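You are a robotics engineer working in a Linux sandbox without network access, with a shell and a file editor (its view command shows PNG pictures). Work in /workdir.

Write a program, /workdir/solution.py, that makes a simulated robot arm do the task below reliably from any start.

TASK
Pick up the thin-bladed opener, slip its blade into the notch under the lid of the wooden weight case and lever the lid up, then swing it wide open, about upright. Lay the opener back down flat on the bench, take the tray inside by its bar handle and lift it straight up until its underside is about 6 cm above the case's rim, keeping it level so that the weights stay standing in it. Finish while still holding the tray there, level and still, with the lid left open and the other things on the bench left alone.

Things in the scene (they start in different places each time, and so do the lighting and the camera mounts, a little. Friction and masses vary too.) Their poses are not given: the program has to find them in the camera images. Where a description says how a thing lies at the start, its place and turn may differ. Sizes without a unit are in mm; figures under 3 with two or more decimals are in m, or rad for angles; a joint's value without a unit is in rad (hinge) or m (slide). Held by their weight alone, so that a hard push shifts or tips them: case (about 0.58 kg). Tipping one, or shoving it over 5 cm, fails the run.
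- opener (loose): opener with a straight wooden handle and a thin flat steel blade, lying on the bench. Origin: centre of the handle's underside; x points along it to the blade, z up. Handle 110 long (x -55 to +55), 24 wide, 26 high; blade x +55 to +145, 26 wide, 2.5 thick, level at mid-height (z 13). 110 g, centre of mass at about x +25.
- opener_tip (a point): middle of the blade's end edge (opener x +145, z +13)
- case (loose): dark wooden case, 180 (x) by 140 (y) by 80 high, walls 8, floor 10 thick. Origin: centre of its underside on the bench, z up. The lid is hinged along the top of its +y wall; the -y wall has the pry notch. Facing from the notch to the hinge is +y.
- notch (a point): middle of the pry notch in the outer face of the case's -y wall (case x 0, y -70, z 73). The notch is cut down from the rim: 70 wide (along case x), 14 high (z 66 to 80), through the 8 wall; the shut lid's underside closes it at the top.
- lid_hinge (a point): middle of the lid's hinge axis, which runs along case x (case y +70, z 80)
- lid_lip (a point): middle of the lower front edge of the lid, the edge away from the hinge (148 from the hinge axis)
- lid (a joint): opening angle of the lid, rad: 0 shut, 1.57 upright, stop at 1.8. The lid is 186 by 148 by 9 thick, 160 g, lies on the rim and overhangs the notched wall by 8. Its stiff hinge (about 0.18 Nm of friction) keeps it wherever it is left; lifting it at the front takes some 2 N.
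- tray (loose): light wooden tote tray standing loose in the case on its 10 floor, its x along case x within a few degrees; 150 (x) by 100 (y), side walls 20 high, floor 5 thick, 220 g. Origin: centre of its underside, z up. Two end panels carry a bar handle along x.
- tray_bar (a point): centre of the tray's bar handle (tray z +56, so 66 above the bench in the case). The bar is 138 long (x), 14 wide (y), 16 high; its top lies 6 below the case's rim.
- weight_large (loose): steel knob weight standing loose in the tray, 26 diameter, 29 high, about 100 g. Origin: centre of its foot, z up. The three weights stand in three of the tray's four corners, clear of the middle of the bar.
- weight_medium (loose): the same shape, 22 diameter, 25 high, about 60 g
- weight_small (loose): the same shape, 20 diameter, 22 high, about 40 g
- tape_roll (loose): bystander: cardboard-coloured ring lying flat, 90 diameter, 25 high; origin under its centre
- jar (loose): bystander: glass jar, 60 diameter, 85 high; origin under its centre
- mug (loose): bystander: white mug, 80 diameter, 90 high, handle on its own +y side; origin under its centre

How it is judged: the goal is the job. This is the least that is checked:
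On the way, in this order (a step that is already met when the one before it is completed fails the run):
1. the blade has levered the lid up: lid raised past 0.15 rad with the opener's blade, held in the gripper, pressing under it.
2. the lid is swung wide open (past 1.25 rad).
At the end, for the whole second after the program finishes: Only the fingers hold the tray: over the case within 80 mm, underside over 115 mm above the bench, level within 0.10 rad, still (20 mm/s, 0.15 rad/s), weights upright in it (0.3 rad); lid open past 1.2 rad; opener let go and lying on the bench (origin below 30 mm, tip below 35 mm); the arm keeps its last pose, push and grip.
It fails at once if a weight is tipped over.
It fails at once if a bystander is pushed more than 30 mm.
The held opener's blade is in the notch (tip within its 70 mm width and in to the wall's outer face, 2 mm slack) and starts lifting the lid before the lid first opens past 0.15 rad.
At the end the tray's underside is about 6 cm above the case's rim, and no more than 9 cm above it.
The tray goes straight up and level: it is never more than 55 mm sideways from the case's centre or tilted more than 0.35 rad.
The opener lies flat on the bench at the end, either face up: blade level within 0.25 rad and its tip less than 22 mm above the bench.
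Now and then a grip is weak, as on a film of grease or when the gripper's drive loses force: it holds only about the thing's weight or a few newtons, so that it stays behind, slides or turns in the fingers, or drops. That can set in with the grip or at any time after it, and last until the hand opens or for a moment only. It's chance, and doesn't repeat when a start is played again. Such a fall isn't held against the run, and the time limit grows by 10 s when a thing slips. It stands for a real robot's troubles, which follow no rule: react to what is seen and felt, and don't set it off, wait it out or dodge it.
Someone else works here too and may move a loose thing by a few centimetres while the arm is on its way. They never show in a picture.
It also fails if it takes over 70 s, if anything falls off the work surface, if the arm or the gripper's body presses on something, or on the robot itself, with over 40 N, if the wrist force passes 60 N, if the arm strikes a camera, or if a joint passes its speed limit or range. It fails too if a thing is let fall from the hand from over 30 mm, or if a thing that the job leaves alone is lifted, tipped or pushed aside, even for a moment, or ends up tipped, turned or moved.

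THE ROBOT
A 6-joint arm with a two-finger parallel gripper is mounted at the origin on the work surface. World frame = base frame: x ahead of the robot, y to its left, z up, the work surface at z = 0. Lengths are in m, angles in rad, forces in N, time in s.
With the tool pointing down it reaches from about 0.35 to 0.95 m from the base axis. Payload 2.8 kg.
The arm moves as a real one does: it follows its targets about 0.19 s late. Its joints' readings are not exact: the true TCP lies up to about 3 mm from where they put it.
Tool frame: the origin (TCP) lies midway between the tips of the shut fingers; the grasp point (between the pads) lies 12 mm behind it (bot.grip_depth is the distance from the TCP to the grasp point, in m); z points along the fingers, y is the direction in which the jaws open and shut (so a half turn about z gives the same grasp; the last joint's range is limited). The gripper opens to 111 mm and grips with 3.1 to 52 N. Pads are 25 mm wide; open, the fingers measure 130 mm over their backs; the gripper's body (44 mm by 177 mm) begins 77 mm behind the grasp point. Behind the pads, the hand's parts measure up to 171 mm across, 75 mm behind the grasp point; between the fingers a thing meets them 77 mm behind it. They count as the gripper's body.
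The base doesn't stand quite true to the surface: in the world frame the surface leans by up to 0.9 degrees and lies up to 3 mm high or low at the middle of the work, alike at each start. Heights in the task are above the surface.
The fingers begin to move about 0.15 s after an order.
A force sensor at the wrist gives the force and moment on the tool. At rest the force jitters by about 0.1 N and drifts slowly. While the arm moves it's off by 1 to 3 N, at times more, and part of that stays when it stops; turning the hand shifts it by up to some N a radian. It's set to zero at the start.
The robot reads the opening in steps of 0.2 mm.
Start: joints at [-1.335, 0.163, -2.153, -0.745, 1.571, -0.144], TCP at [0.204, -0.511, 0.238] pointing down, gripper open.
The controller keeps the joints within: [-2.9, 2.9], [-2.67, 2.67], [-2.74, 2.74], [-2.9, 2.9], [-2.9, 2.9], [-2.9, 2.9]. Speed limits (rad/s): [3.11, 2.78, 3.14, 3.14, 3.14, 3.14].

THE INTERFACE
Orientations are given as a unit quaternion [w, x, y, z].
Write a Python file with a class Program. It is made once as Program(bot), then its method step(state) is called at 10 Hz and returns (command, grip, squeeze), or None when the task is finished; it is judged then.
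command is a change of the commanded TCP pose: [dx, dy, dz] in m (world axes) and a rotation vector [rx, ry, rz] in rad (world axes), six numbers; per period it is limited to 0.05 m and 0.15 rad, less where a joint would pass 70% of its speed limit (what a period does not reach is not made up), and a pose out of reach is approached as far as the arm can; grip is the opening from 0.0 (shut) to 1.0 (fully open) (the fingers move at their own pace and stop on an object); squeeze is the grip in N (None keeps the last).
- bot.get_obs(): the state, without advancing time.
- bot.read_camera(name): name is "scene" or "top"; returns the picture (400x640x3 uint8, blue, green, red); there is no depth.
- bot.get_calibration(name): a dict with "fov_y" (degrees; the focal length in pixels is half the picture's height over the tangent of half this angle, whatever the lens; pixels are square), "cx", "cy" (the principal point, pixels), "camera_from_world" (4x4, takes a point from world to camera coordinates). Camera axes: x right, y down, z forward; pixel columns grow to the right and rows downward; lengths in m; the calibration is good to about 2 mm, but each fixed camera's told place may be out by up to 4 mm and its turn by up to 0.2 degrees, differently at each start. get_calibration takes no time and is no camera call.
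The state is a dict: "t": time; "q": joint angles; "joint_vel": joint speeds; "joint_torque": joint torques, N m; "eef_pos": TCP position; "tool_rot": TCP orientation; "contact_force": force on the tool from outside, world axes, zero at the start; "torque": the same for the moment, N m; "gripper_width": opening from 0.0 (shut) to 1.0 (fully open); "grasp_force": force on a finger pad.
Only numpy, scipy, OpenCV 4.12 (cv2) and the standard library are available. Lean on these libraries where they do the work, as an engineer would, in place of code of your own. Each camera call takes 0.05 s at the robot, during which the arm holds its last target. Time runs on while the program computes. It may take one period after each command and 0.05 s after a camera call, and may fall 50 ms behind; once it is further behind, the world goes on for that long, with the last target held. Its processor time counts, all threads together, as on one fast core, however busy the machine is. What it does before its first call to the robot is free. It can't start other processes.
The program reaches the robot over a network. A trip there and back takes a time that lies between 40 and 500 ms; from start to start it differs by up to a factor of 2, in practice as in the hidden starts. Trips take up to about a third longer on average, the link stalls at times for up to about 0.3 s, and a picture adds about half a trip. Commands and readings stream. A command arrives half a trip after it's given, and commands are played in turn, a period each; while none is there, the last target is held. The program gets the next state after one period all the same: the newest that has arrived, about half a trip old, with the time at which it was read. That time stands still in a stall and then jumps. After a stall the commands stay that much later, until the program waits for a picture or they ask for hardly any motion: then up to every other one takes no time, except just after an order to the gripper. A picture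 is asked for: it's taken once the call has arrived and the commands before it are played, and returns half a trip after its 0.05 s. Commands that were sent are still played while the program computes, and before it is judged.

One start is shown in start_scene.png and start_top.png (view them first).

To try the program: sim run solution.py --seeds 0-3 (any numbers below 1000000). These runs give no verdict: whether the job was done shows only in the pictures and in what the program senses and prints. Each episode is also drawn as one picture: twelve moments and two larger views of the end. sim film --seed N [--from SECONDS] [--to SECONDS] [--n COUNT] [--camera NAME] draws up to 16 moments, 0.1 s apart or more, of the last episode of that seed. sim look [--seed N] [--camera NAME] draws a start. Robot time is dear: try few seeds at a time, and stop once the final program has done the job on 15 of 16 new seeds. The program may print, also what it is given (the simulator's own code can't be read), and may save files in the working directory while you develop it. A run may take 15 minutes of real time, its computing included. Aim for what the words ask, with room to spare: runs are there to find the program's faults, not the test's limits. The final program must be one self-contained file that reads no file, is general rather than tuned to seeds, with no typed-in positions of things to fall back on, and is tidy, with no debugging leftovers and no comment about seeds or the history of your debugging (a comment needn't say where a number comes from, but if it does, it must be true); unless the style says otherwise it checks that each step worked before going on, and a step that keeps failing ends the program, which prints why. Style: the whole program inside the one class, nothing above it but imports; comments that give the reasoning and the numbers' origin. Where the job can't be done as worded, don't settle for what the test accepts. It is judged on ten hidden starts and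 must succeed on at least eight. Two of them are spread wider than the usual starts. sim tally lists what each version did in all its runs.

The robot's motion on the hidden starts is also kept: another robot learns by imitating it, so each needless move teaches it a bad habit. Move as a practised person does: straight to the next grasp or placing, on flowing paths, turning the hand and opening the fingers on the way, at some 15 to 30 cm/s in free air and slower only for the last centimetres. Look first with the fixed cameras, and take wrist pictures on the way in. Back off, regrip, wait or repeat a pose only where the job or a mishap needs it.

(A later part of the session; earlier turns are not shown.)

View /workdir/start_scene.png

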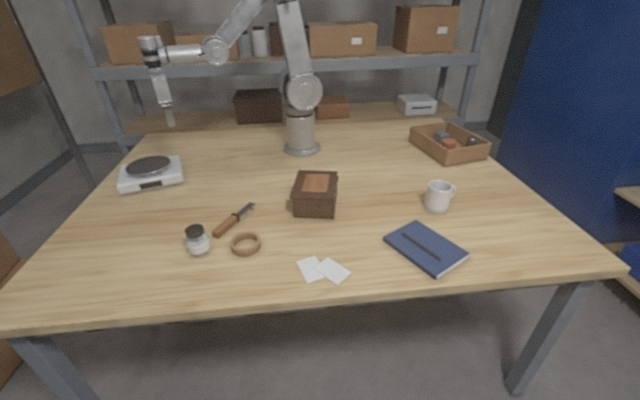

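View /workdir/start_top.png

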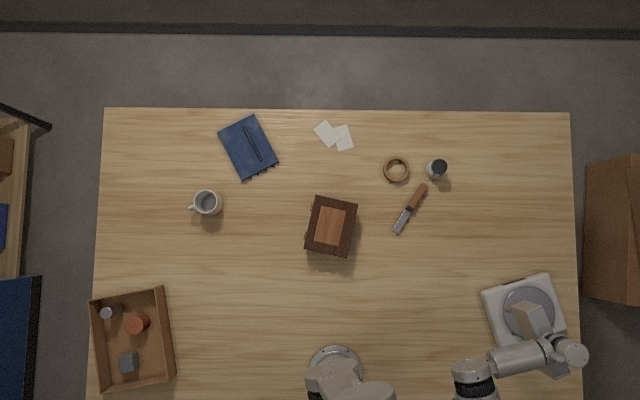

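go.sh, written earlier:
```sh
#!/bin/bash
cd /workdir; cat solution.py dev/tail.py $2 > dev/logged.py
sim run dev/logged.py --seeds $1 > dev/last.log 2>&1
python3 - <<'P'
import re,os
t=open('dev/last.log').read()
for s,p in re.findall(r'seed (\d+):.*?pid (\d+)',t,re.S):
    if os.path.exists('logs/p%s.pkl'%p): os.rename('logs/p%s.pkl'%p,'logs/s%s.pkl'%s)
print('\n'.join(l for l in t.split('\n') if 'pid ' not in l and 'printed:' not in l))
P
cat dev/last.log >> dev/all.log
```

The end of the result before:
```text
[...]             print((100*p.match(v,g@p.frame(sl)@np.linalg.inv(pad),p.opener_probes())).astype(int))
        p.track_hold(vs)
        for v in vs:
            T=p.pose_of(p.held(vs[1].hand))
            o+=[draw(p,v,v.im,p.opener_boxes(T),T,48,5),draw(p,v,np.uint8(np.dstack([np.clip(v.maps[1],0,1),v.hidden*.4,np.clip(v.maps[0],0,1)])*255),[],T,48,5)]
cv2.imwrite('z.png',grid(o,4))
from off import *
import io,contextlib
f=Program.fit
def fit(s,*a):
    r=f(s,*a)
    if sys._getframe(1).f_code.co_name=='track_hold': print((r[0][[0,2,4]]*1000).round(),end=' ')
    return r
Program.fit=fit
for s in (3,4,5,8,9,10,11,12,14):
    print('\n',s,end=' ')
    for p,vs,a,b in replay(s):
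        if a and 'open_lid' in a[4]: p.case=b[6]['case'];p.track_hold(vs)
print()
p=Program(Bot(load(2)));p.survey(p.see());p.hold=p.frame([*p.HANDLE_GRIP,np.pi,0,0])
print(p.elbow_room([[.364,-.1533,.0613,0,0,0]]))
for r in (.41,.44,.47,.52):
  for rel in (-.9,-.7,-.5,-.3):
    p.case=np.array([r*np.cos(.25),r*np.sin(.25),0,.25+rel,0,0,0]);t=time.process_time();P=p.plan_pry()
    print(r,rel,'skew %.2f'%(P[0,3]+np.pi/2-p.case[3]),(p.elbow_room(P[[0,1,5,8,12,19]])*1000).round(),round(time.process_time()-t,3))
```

```bash
cd /workdir && dev/go.sh 105; cat dev/off.py; grep -n -B3 -A12 "seed 0:\|seed 14:" dev/all.log | cut -c1-200 | head -90
```

```bash
cd /workdir && python3 - <<'E'
import cv2,numpy as np
o=[cv2.imread('pics/film_51_%d.png'%s) for s in (104,106,107)]
cv2.imwrite('dev/z2.png',np.vstack([np.vstack([a[225:450],a[675:]]) for a in o]))
E
```

View /workdir/dev/z2.png

```text
seed 105: ran (24.73 s, 0.32 s of it while the program computed)
  peaks (forces smoothed over 0.04 s; joint_speed as a share of its limit): {'wrist_N': 9.5, 'joint_speed': 0.37}; upsets: ['opener was moved 29 mm at 1.4 s']
    hold [-28.  -4. -13.] q0.33
    The opener has slipped in the fingers.
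    hold [  0.  -3. -21.] q0.32
    hold [-5.  2.  4.] q0.40
    hold [ 3.  3. 45.] q0.54
    Done: the lid is open, the opener lies on the bench and the tray is held up.
seed 105 drawn, picture: /workdir/pics/film_52_105.png
1 run

import sys;sys.path.insert(0,'/workdir')
from u import *
from solution import Program
import time
np.set_printoptions(precision=4,suppress=True,linewidth=170)
class Bot:
    grip_depth=.0115
    def __init__(s,d): s.d=d;s.k=0
    def get_obs(s): return s.d['obs']
    def get_calibration(s,n): return s.d['cal'][n]
    def read_camera(s,n): return s.d['im'][n][s.k]
def draw(p,v,img,boxes,centre,half=55,k=4):
    c=np.int32(p.project(v,np.array(centre[:3])))-half
    im=cv2.warpAffine(img,np.array([[k,0,-c[0]*k],[0,k,-c[1]*k]],float),(2*half*k,)*2,flags=cv2.INTER_CUBIC)
    for b in boxes:
        q=(p.project(v,p.apply(b.frame,p.CORNERS*b.half))-c)*k
        cv2.polylines(im,[cv2.convexHull(np.int32(q*16))],1,(0,255,0) if b.colour is not None else (255,128,0),1,cv2.LINE_AA,4)
    return im
def replay(s):
    """yields (p, views, imgs, before, after) for every pair of shots"""
    R=rd(s);last=None;i=0
    while i<len(R):
        r=R[i]
        if r[0]=='step': last=r;i+=1;continue
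        pair=[r,R[i+1]];i+=2
        nxt=next((x for x in R[i:] if x[0]=='step'),last)
        b=Bot({'obs':r[4]});p=Program(b);p.shift=nxt[7];vs=[]
        for _,n,im,cal,st in pair:
            b.d={'obs':st,'cal':{n:cal},'im':{n:[im]}};v=p.look(n);v.im=im;vs.append(v)
        if last:
            for k,v in last[6].items(): setattr(p,k,None if v.ndim==0 else v.copy())
        yield p,vs,last,nxt
11-seed 2 drawn, picture: /workdir/pics/film_25_2.png
12-seed 7 drawn, picture: /workdir/pics/film_25_7.png
13-2 run
14:seed 0: ran (22.4 s, 0.31 s of it while the program computed)
15-  peaks (forces smoothed over 0.04 s; joint_speed as a share of its limit): {'wrist_N': 9.51, 'joint_speed': 0.42}
16-  printed:
17-    pid 10679
18-    case [ 0.6383  0.0219  0.     -0.3765  0.      0.      0.    ] 0.8581508
19-    opener [ 0.4703 -0.2954 -0.      2.6676 -0.      0.    ] 0.73630714 0.7767116088652983 0.7767116088652983
20-    track opener [-0.0038 -0.0006  0.      0.0027  0.      0.    ] 0.7177602 0.39264747872948647
21-    case [ 0.6346  0.0222  0.     -0.3817  0.      0.      0.    ] 0.8965839
22-    hold [-0.  0.  0.  0.  0.  0.] [0.0036 0.0019 0.0008 0.     0.0642 0.    ] 0.45910245 0.3889356041327119
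23-    case [ 0.6348  0.0219  0.     -0.3836  0.      0.      1.7408] 0.9237738
24-    hold [-0.006  0.     0.     0.     0.     0.   ] [ 0.0018 -0.0006  0.0011  0.      0.0374  0.    ] 0.500039 0.38025126978755
25-    track opener [-0.0016  0.0024  0.     -0.0253  0.      0.    ] 0.67128265 0.39916966389864683
26-    case [ 0.6349  0.0219  0.     -0.3758  0.      0.      1.7554] 0.8993749
--
398-    case [ 0.5219  0.1707  0.     -0.0501  0.      0.      1.7728] 0.8494999
399-    case [ 0.5222  0.1721  0.     -0.049   0.      0.      1.7571] 0.7827013
400-    Done: the lid is open, the opener lies on the bench and the tray is held up.
401:seed 14: ran (30.48 s, 0.48 s of it while the program computed)
402-  peaks (forces smoothed over 0.04 s; joint_speed as a share of its limit): {'wrist_N': 11.09, 'joint_speed': 0.42}
403-  printed:
404-    pid 442
405-    case [0.4497 0.1673 0.     0.4821 0.     0.     0.    ] 0.82480824
406-    opener [ 0.5661 -0.1234 -0.     -2.9928 -0.      0.    ] 0.5250362 0.704442260786891 0.7144479476846755
407-    PLAN {'fn': 'open_lid', 'when': 'z>.11 and y>-.18', 'kind': 'weak', 'hide': 1, 'for': 0.3, 'at': [0.451, 0.166]}
408-    track opener [-0.0113 -0.      0.      0.0132  0.      0.    ] 0.3320113 0.3075264203362167
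409-    case [0.4511 0.166  0.     0.4839 0.     0.     0.    ] 0.71803856
410-    hold [-0.012  0.     0.     0.     0.     0.   ] [-0.007   0.0027  0.0006  0.     -0.0123  0.    ] 0.49288923 0.34745077043771744
411-    INJECT 9.2083
412-    The blade lost the lid.
413-    case [0.4511 0.1663 0.     0.4847 0.     0.     0.6381] 0.88711256
```

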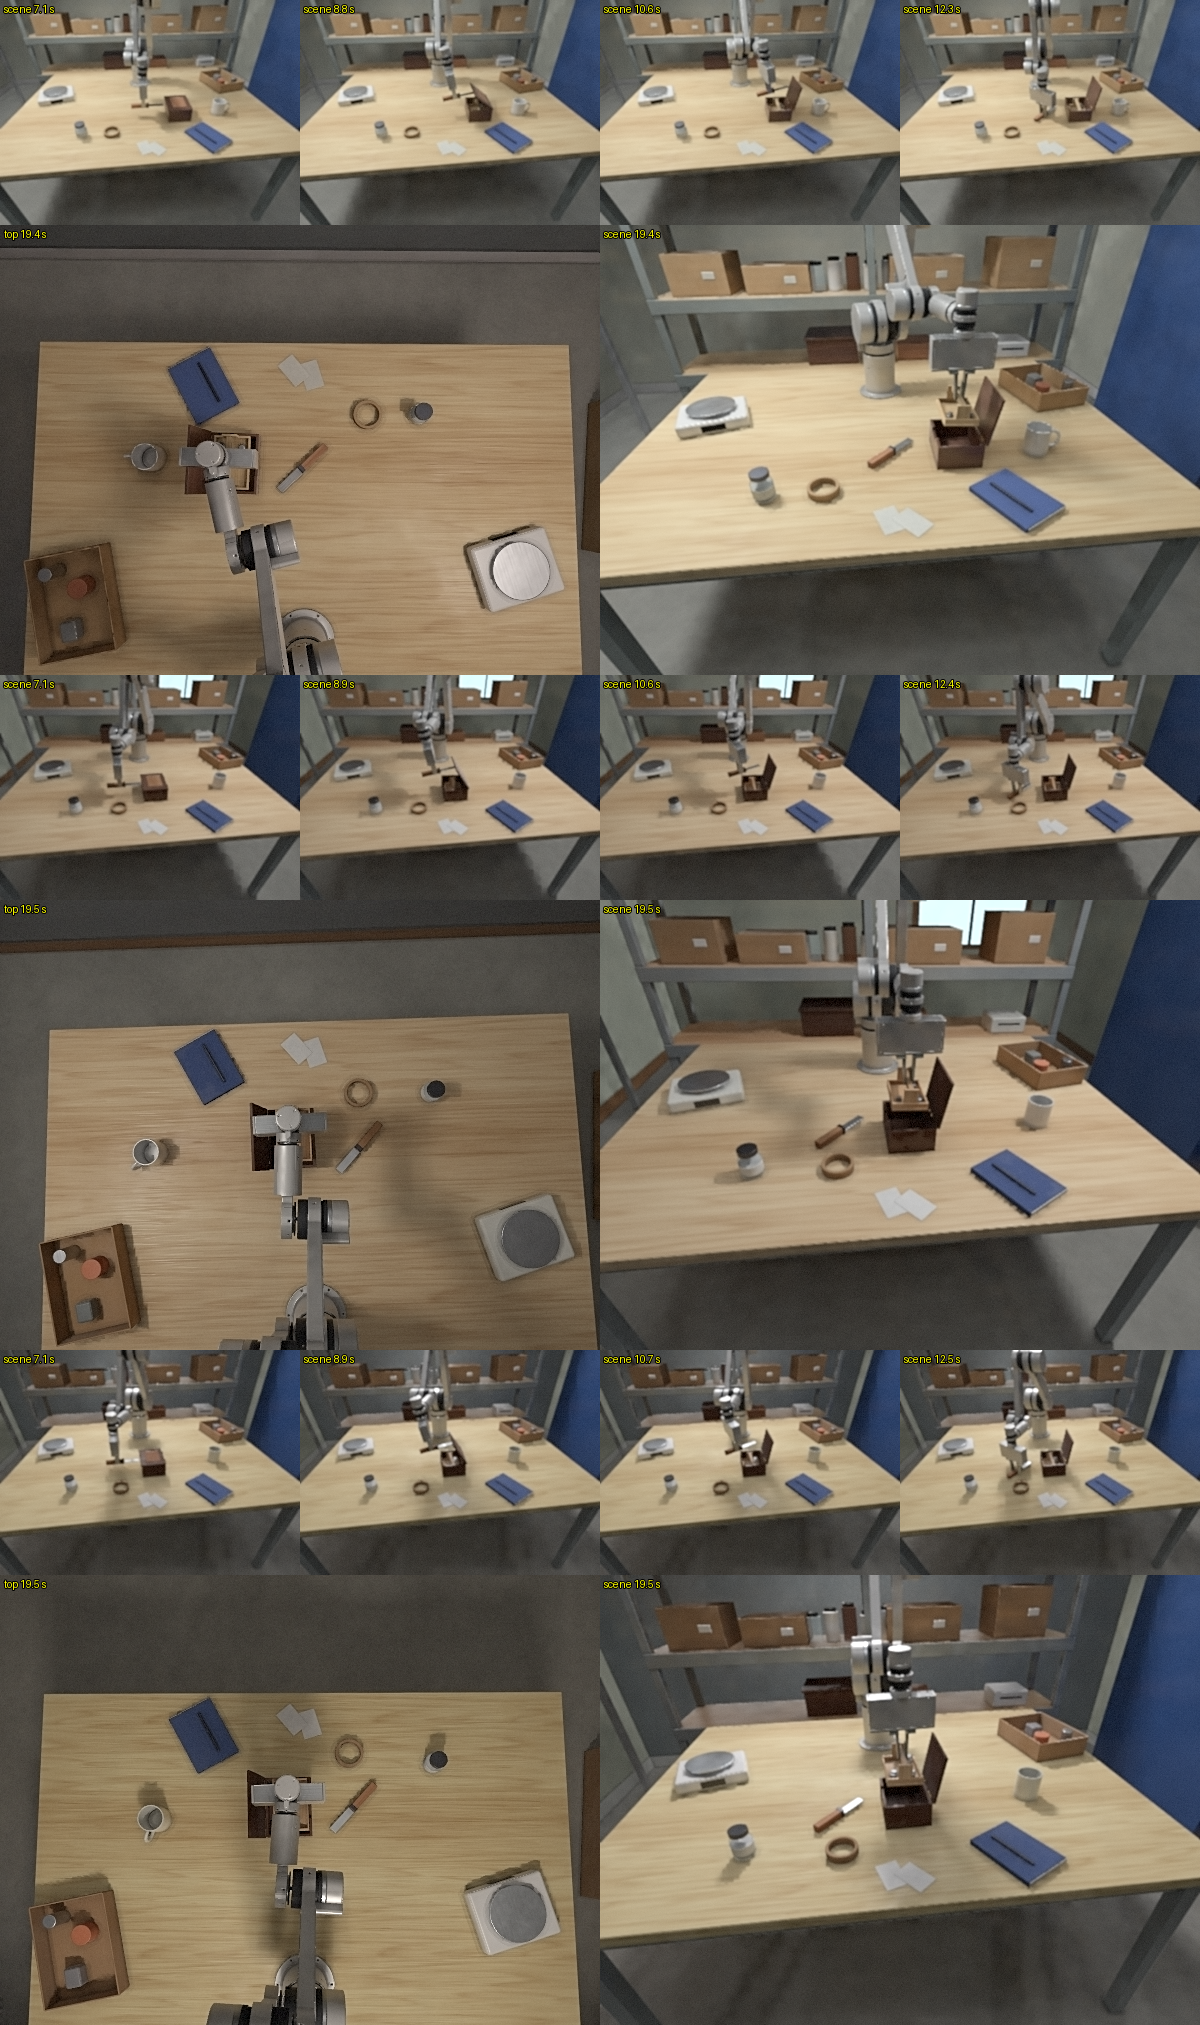

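```bash
cd /workdir/dev && cat > t13.py <<'E'
from off import *
o=[]
for k,(p,vs,a,b) in enumerate(replay(int(sys.argv[1]))):
    if k>5: break
    print(k,a and a[4],b[6]['opener'],b[6]['hold'][:3,3] if b[6]['hold'].ndim else '')
    if a and 'open_lid' in a[4]:
        T0=p.pose_of(p.held(vs[1].hand));p.hold=b[6]['hold'];T=p.pose_of(p.held(vs[1].hand))
    else: T=b[6]['opener']
    C=p.apply(p.frame(T),[.045,0,0])
    for v in vs:
        o+=[draw(p,v,v.im,p.opener_boxes(T),C,45,4),draw(p,v,np.uint8(np.dstack([np.clip(v.maps[1],0,1),v.hidden*.4,np.clip(v.maps[0],0,1)])*255),[],C,45,4)]
cv2.imwrite('z.png',grid(o,4))
E
python3 t13.py 105
```

View /workdir/dev/z.png

```text
0 None [ 0.441  -0.3141 -0.      2.2359 -0.      0.    ] 
1 pick_opener/move [ 0.4532 -0.304  -0.      2.0956 -0.      0.    ] 
2 open_lid/pry/wait [ 0.4532 -0.304  -0.      2.0956 -0.      0.    ] [0.0498 0.     0.0083]
3 open_lid/wait [ 0.4532 -0.304  -0.      2.0956 -0.      0.    ] [0.0496 0.     0.0083]
4 put_opener_down/wait [ 0.6304 -0.0926  0.      2.4241  0.      0.    ] [0.022 0.    0.007]
5 open_lid/pry/wait [ 0.6304 -0.0926  0.      2.4241  0.      0.    ] [0.0269 0.     0.0078]
```

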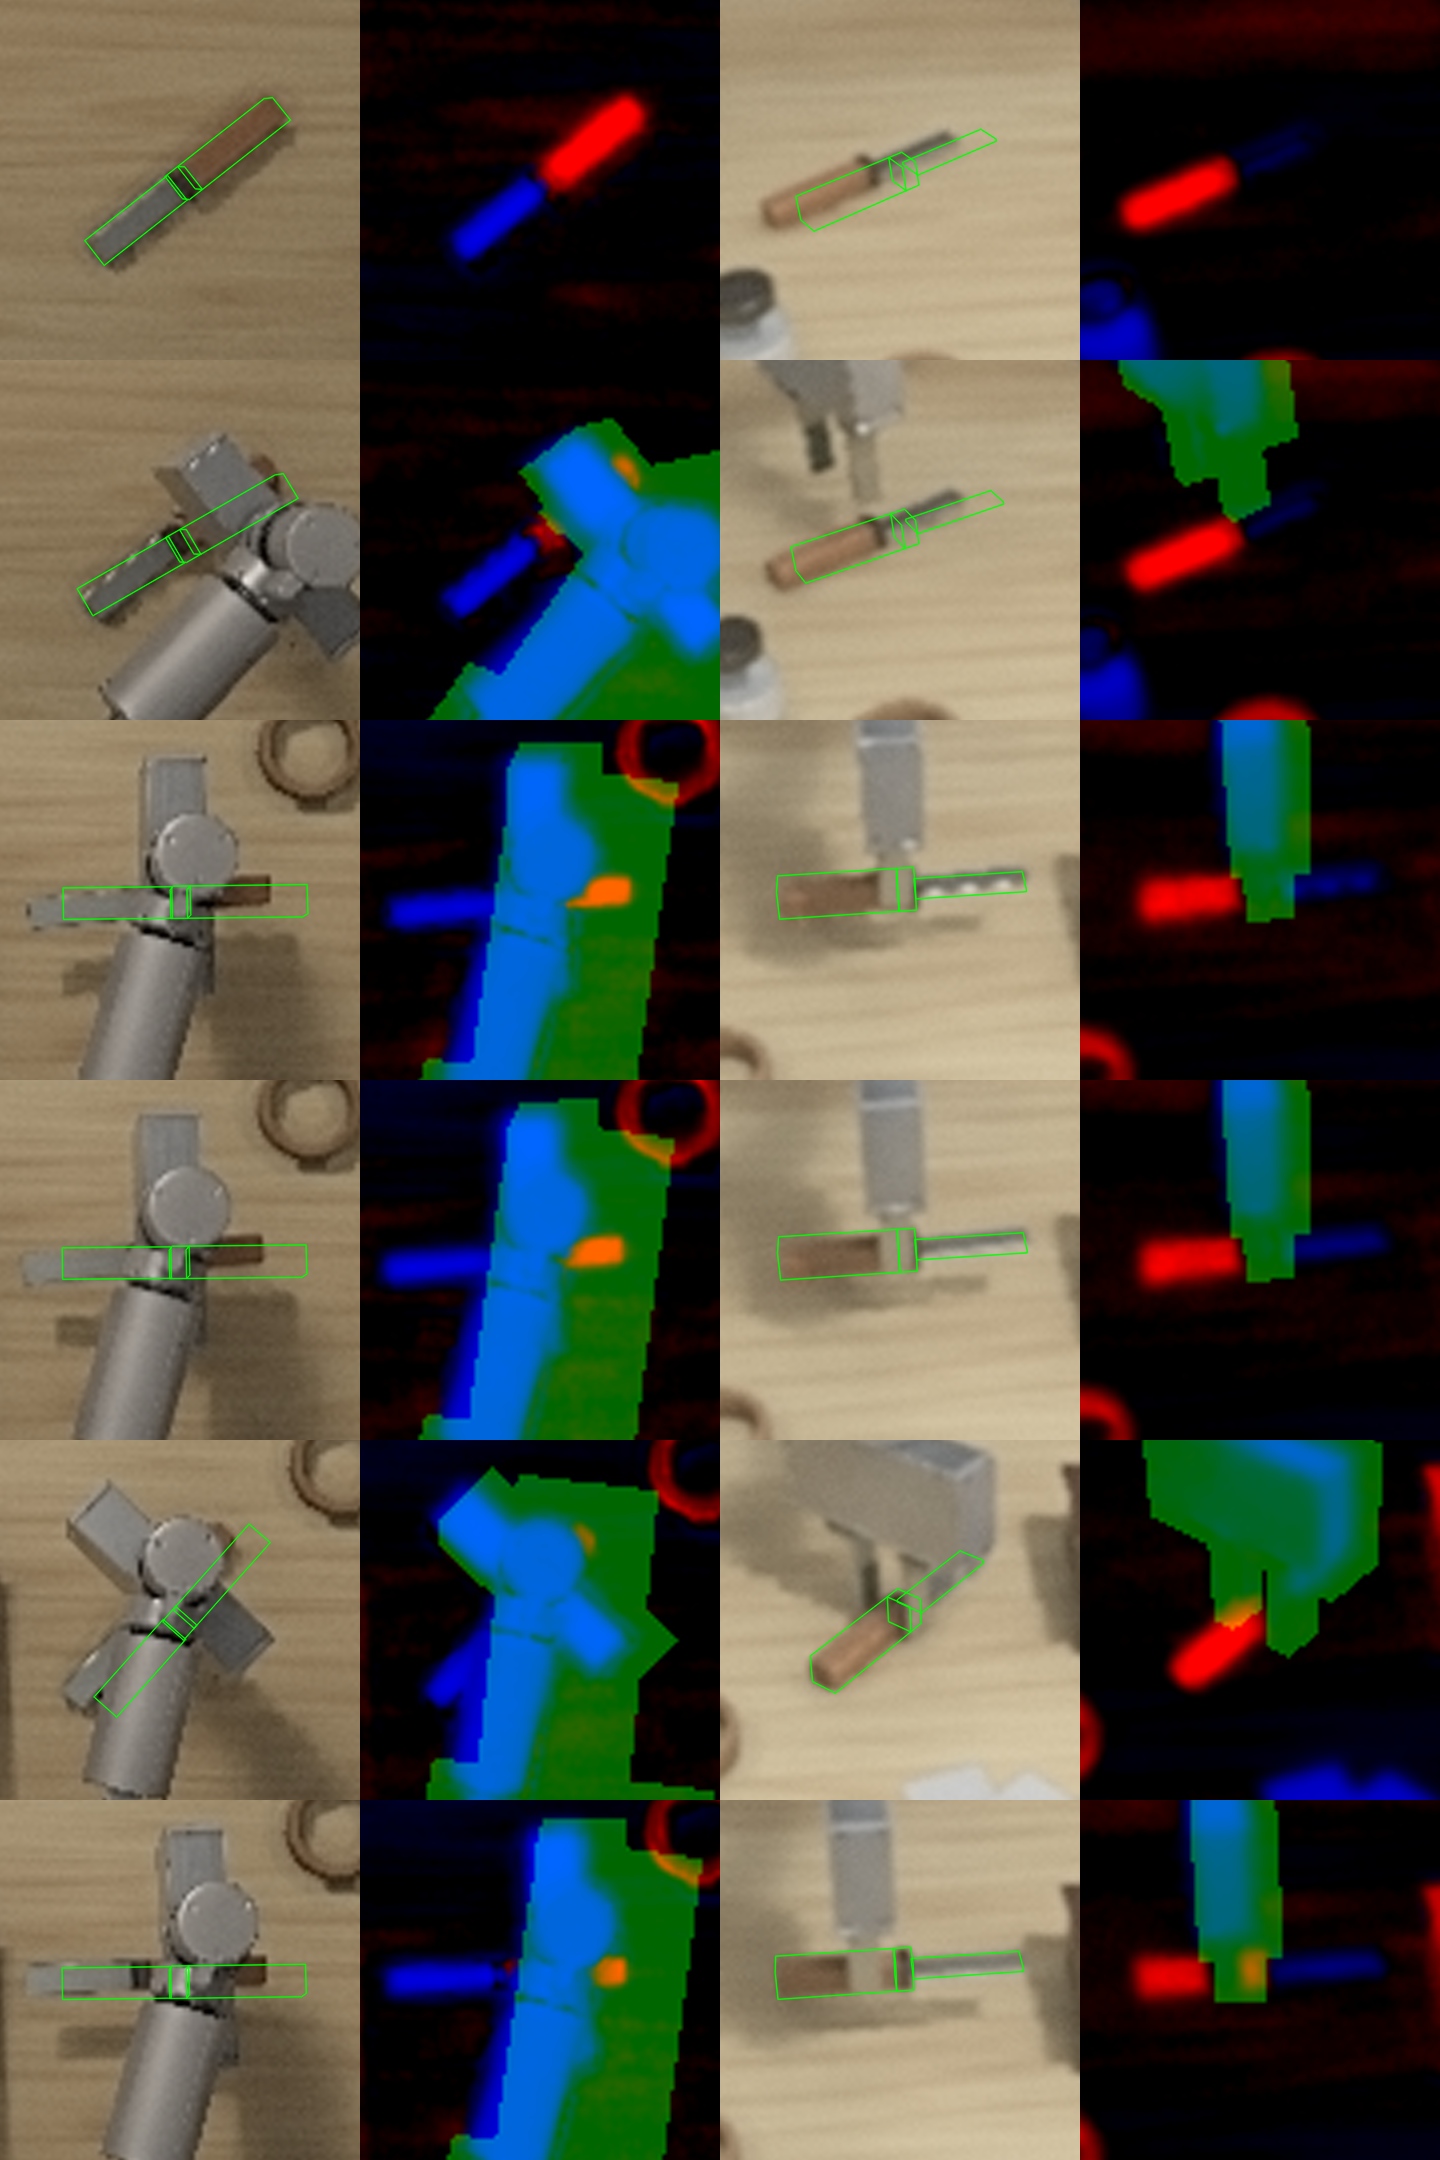

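```bash
cd /workdir/dev && cat > t14.py <<'E'
from off import *
R=[r for r in rd(105) if r[0]=='shot'][:2]
print([r[7] for r in rd(105) if r[0]=='step'][0])
for r in rd(105):
    if r[0]=='step' and r[4].endswith('wait'): print(r[1]['t'],r[6]['case'])
b=Bot({'obs':R[0][4],'cal':{r[1]:r[3] for r in R},'im':{r[1]:[r[2]] for r in R}});p=Program(b)
vs=p.see();o=[]
f=Program.fit
def fit(s,views,model,guess,*a):
    r=f(s,views,model,guess,*a);print([v.name for v in views],np.array(guess),r)
    v=views[0]
    for g in (guess,r[0]): o.append(draw(p,v,b.read_camera(v.name),model(g),r[0],60,4))
    o.append(draw(p,v,np.uint8(np.dstack([np.clip(v.maps[2],0,1)]*2+[np.clip(v.maps[0],0,1)])*255),[],r[0],60,4))
    return r
Program.fit=fit
tc=Program.track_case
def t(s,v):
    print('blob',s.case);tc(s,v)
Program.track_case=t
p.find_case(vs)
cv2.imwrite('z.png',grid(o,3))
E
python3 t14.py
```

View /workdir/dev/z.png

```text
{'top': array([ 0.0043, -0.0118,  0.    ]), 'scene': array([-0.0099,  0.0096,  0.    ])}
5.65 [0.5865 0.1634 0.     0.0203 0.     0.     0.    ]
5.75 [0.5864 0.1635 0.     0.0195 0.     0.     0.    ]
8.0167 [0.5864 0.1634 0.     0.0211 0.     0.     0.    ]
8.1167 [0.5864 0.1634 0.     0.0211 0.     0.     0.    ]
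10.9833 [0.5863 0.1632 0.     0.0224 0.     0.     0.    ]
14.6917 [0.5863 0.1634 0.     0.0202 0.     0.     0.    ]
17.2417 [0.5865 0.1638 0.     0.0139 0.     0.     1.7537]
17.3417 [0.5865 0.1638 0.     0.0139 0.     0.     1.7537]
22.6667 [0.5856 0.1635 0.     0.0193 0.     0.     1.7566]
22.9583 [0.5856 0.1635 0.     0.0193 0.     0.     1.7566]
blob [0.5886 0.1749 0.     0.011  0.     0.     0.    ]
['top'] [0.5886 0.1524 0.     0.011  0.     0.     0.    ] (array([0.5908, 0.1516, 0.    , 0.0203, 0.    , 0.    , 0.    ]), np.float32(0.7151109))
['scene'] [0.5908 0.1516 0.     0.0203 0.     0.     0.    ] (array([0.5766, 0.173 , 0.    , 0.0203, 0.    , 0.    , 0.    ]), np.float32(0.77752733))
```

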